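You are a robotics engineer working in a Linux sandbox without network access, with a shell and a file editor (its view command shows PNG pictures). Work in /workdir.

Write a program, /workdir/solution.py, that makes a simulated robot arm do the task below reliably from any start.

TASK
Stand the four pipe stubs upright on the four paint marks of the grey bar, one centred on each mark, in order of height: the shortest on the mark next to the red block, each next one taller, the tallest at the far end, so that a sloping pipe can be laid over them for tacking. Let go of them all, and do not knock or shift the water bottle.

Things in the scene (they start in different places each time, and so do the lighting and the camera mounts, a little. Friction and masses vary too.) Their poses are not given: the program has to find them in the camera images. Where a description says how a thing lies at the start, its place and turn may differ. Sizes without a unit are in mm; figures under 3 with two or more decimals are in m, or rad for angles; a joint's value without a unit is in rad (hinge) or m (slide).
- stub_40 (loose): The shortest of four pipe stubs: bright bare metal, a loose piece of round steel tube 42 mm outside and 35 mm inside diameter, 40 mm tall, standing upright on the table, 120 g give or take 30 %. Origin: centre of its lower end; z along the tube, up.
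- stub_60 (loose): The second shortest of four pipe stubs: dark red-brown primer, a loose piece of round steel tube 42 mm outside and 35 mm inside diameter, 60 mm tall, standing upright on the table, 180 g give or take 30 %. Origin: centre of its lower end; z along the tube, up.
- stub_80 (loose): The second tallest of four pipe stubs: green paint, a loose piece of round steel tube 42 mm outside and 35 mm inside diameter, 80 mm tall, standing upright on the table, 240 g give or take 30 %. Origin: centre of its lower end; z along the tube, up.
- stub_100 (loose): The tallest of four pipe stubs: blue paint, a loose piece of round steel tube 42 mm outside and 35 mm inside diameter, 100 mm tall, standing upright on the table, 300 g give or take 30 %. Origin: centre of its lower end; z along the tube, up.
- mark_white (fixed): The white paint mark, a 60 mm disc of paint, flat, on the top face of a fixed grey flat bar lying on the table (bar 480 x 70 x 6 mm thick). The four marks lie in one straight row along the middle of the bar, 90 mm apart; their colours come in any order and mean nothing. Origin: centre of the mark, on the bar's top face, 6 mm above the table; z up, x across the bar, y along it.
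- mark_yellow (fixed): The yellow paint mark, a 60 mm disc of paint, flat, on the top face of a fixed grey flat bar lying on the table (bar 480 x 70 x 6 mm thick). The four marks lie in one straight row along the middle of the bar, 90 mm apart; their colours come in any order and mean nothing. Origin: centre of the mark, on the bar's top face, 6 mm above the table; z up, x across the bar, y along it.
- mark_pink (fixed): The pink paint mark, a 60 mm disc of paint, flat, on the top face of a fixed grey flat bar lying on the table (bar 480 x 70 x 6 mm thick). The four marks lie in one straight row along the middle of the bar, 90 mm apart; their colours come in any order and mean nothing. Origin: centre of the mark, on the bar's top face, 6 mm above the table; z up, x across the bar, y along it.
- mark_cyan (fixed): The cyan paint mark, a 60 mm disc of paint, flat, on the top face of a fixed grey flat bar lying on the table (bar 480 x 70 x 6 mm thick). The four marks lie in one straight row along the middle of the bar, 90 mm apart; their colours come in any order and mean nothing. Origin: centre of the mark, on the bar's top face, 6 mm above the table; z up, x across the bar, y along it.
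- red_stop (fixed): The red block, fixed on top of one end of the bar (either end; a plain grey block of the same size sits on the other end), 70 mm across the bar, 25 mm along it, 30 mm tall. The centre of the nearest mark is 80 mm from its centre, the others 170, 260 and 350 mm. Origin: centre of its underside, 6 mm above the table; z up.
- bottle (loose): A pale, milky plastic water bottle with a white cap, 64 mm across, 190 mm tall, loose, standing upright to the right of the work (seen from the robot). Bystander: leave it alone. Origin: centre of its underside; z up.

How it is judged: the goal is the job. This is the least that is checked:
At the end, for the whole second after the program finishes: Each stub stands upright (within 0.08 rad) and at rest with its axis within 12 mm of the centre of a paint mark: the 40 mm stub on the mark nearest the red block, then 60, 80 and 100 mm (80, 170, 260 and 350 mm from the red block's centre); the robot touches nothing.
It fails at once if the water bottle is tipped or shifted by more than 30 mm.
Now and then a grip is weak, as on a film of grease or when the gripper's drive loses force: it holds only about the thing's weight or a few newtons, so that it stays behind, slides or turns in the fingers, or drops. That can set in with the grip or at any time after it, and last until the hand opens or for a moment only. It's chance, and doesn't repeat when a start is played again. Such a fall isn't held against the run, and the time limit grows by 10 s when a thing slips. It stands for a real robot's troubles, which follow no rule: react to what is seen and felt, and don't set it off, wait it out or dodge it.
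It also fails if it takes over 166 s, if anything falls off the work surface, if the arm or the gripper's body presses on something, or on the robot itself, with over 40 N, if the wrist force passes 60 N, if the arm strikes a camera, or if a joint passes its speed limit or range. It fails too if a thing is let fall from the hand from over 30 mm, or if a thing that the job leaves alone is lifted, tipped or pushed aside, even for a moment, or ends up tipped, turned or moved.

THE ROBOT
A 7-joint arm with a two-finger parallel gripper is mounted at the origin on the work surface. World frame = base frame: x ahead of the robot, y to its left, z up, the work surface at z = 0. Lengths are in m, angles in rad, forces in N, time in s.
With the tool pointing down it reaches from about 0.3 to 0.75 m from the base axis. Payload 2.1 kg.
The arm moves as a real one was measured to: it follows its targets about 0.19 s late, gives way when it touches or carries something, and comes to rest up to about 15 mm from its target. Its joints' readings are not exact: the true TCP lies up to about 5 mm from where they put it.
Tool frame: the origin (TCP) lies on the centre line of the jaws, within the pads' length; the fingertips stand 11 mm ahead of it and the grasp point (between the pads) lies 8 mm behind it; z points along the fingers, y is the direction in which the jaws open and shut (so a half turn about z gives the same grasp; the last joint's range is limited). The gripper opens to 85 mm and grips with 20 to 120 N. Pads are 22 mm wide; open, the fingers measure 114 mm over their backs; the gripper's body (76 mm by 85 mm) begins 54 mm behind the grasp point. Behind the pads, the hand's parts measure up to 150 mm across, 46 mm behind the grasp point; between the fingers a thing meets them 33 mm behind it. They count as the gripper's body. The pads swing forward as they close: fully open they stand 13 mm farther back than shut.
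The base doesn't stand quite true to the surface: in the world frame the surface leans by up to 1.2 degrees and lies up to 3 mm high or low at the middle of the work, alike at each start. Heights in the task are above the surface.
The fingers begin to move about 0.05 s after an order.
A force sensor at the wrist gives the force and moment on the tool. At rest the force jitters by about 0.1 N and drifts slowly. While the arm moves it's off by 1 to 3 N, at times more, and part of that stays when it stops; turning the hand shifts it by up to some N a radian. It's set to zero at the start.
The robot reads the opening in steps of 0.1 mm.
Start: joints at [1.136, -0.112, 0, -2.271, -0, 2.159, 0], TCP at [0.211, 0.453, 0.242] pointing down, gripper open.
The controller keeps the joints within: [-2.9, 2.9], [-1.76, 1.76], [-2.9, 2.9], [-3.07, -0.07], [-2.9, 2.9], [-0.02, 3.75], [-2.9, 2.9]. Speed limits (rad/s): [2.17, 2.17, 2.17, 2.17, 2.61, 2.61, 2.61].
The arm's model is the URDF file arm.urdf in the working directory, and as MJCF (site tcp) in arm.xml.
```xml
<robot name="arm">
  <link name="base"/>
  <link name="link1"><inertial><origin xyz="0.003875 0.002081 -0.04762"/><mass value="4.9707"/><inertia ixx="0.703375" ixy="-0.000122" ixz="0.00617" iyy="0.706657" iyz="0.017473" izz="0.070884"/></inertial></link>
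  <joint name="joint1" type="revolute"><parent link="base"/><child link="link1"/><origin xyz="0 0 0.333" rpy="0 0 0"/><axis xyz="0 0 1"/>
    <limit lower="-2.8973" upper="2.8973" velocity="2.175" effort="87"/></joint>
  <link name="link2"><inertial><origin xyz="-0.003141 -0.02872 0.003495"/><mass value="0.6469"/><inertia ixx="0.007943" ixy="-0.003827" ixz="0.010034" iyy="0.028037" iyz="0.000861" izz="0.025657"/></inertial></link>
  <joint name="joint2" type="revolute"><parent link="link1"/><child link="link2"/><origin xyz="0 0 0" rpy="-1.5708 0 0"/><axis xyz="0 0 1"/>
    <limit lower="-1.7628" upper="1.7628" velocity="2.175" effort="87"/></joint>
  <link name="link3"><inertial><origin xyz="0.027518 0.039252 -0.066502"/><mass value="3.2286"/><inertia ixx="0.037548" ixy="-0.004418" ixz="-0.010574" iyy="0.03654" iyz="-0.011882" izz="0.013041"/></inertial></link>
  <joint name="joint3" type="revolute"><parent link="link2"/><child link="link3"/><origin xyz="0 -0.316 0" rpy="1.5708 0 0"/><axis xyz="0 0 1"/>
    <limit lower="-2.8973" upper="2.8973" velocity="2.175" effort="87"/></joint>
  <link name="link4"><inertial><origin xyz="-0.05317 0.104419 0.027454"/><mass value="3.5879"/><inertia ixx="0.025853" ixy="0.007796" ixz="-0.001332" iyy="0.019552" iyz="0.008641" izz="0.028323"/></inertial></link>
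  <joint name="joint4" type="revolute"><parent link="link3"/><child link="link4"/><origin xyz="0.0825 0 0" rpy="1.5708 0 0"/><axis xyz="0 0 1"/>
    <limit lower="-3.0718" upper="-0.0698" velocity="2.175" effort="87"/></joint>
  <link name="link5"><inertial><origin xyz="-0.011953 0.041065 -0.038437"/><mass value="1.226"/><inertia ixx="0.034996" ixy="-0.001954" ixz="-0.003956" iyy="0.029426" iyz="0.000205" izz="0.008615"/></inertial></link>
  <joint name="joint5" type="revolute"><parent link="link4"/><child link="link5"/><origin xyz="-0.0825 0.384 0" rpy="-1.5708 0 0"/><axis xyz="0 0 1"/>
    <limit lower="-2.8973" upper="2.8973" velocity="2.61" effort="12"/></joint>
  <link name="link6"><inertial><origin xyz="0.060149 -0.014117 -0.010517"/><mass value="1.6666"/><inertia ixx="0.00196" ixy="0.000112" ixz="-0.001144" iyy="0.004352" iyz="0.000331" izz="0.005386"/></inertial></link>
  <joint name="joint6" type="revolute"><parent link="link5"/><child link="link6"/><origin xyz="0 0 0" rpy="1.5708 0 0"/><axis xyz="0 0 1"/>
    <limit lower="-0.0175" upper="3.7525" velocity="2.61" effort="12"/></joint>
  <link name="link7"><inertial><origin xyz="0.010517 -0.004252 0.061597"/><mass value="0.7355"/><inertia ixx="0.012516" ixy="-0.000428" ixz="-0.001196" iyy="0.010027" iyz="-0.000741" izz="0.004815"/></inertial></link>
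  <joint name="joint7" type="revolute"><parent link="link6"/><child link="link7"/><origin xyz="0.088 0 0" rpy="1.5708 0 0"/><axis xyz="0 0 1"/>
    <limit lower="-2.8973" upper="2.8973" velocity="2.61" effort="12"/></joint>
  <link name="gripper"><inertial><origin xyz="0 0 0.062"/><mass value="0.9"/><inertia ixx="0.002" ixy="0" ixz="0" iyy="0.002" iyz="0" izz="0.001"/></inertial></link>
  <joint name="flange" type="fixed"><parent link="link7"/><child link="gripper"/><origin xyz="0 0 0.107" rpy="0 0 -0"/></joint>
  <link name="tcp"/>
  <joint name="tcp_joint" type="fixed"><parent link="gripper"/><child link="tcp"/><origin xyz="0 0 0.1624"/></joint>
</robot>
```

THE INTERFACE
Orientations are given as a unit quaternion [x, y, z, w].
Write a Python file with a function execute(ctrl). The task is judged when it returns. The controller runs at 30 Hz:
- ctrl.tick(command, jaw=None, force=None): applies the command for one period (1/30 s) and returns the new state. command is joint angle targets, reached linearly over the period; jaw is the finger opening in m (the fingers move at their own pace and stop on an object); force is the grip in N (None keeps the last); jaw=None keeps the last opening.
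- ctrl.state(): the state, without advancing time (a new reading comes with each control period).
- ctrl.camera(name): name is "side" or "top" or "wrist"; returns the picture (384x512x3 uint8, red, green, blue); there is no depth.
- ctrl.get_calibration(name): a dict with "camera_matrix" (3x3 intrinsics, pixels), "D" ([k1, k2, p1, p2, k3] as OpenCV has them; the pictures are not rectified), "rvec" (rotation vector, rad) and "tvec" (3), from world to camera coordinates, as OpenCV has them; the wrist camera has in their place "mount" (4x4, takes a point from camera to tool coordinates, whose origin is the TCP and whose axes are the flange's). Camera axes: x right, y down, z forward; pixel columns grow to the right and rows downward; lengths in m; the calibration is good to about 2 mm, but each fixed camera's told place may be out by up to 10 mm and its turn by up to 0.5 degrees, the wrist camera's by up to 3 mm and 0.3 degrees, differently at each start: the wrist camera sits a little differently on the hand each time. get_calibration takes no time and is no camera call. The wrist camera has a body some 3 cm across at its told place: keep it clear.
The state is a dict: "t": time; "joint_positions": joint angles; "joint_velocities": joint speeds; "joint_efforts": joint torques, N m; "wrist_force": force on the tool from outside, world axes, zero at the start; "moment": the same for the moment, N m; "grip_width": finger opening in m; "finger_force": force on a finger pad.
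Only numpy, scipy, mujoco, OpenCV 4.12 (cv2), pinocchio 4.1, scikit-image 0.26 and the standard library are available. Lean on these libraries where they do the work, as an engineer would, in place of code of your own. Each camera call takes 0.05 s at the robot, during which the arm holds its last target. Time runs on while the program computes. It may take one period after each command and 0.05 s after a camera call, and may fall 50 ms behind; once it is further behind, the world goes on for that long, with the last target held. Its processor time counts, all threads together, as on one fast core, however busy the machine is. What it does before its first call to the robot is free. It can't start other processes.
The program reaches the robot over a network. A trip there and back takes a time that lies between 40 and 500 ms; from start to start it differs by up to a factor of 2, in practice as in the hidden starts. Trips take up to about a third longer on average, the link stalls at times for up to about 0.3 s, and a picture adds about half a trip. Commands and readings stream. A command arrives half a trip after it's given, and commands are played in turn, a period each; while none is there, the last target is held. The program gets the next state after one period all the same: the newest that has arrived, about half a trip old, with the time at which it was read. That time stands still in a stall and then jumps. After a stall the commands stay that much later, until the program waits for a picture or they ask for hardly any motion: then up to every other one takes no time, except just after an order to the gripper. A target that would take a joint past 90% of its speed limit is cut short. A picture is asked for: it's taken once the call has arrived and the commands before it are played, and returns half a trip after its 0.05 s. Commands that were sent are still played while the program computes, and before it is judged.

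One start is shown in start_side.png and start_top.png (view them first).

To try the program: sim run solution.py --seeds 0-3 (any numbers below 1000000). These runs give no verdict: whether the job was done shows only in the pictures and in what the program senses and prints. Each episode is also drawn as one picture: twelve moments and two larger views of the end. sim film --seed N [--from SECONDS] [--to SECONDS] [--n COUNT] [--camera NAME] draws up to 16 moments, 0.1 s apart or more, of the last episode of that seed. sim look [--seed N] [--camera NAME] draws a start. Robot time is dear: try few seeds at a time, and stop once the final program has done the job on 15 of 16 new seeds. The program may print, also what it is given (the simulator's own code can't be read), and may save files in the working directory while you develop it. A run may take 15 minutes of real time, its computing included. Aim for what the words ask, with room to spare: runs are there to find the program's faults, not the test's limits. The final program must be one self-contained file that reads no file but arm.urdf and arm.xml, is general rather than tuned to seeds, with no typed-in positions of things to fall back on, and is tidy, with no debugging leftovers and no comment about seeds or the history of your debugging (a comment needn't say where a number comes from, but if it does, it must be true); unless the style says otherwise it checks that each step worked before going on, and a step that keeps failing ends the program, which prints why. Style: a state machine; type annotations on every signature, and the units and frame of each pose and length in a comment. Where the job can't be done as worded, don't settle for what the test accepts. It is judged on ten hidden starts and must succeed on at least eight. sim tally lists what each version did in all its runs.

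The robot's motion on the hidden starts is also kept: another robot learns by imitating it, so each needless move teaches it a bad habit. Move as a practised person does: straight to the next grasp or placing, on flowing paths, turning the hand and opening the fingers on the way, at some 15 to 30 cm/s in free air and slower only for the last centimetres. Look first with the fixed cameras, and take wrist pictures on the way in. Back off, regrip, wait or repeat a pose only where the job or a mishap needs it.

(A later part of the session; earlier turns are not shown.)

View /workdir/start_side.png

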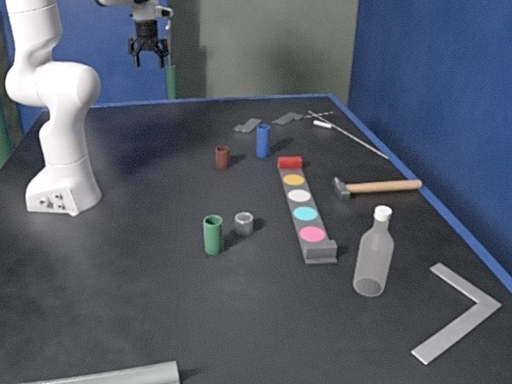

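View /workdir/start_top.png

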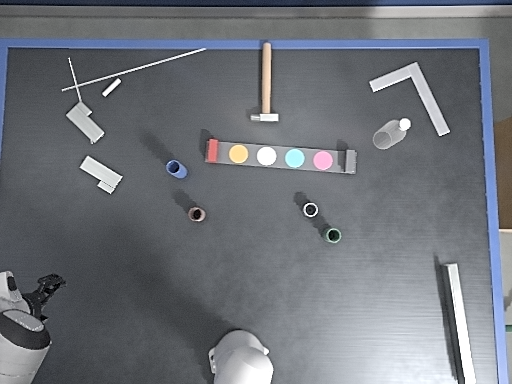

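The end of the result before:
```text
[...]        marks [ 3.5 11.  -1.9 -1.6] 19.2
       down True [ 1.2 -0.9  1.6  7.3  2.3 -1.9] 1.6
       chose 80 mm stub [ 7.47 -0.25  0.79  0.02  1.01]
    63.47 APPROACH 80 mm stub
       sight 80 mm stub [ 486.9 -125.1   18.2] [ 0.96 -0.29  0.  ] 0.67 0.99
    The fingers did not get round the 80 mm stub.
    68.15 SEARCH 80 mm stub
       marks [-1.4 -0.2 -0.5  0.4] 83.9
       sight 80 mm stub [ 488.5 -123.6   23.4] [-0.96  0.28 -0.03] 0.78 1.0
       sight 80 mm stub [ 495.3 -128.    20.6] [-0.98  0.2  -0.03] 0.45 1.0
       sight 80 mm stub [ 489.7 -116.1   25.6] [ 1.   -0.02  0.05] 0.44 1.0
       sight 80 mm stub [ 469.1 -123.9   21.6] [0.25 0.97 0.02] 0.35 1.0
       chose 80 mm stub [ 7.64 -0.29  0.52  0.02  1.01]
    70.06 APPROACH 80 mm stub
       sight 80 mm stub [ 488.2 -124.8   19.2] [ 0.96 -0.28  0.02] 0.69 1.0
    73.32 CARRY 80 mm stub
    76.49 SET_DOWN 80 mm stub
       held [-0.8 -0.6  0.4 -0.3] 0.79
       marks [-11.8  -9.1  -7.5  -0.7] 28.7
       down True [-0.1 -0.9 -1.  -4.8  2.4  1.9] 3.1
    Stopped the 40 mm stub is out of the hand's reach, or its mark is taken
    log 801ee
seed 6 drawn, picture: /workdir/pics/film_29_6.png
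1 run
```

View /workdir/pics/film_29_6.png

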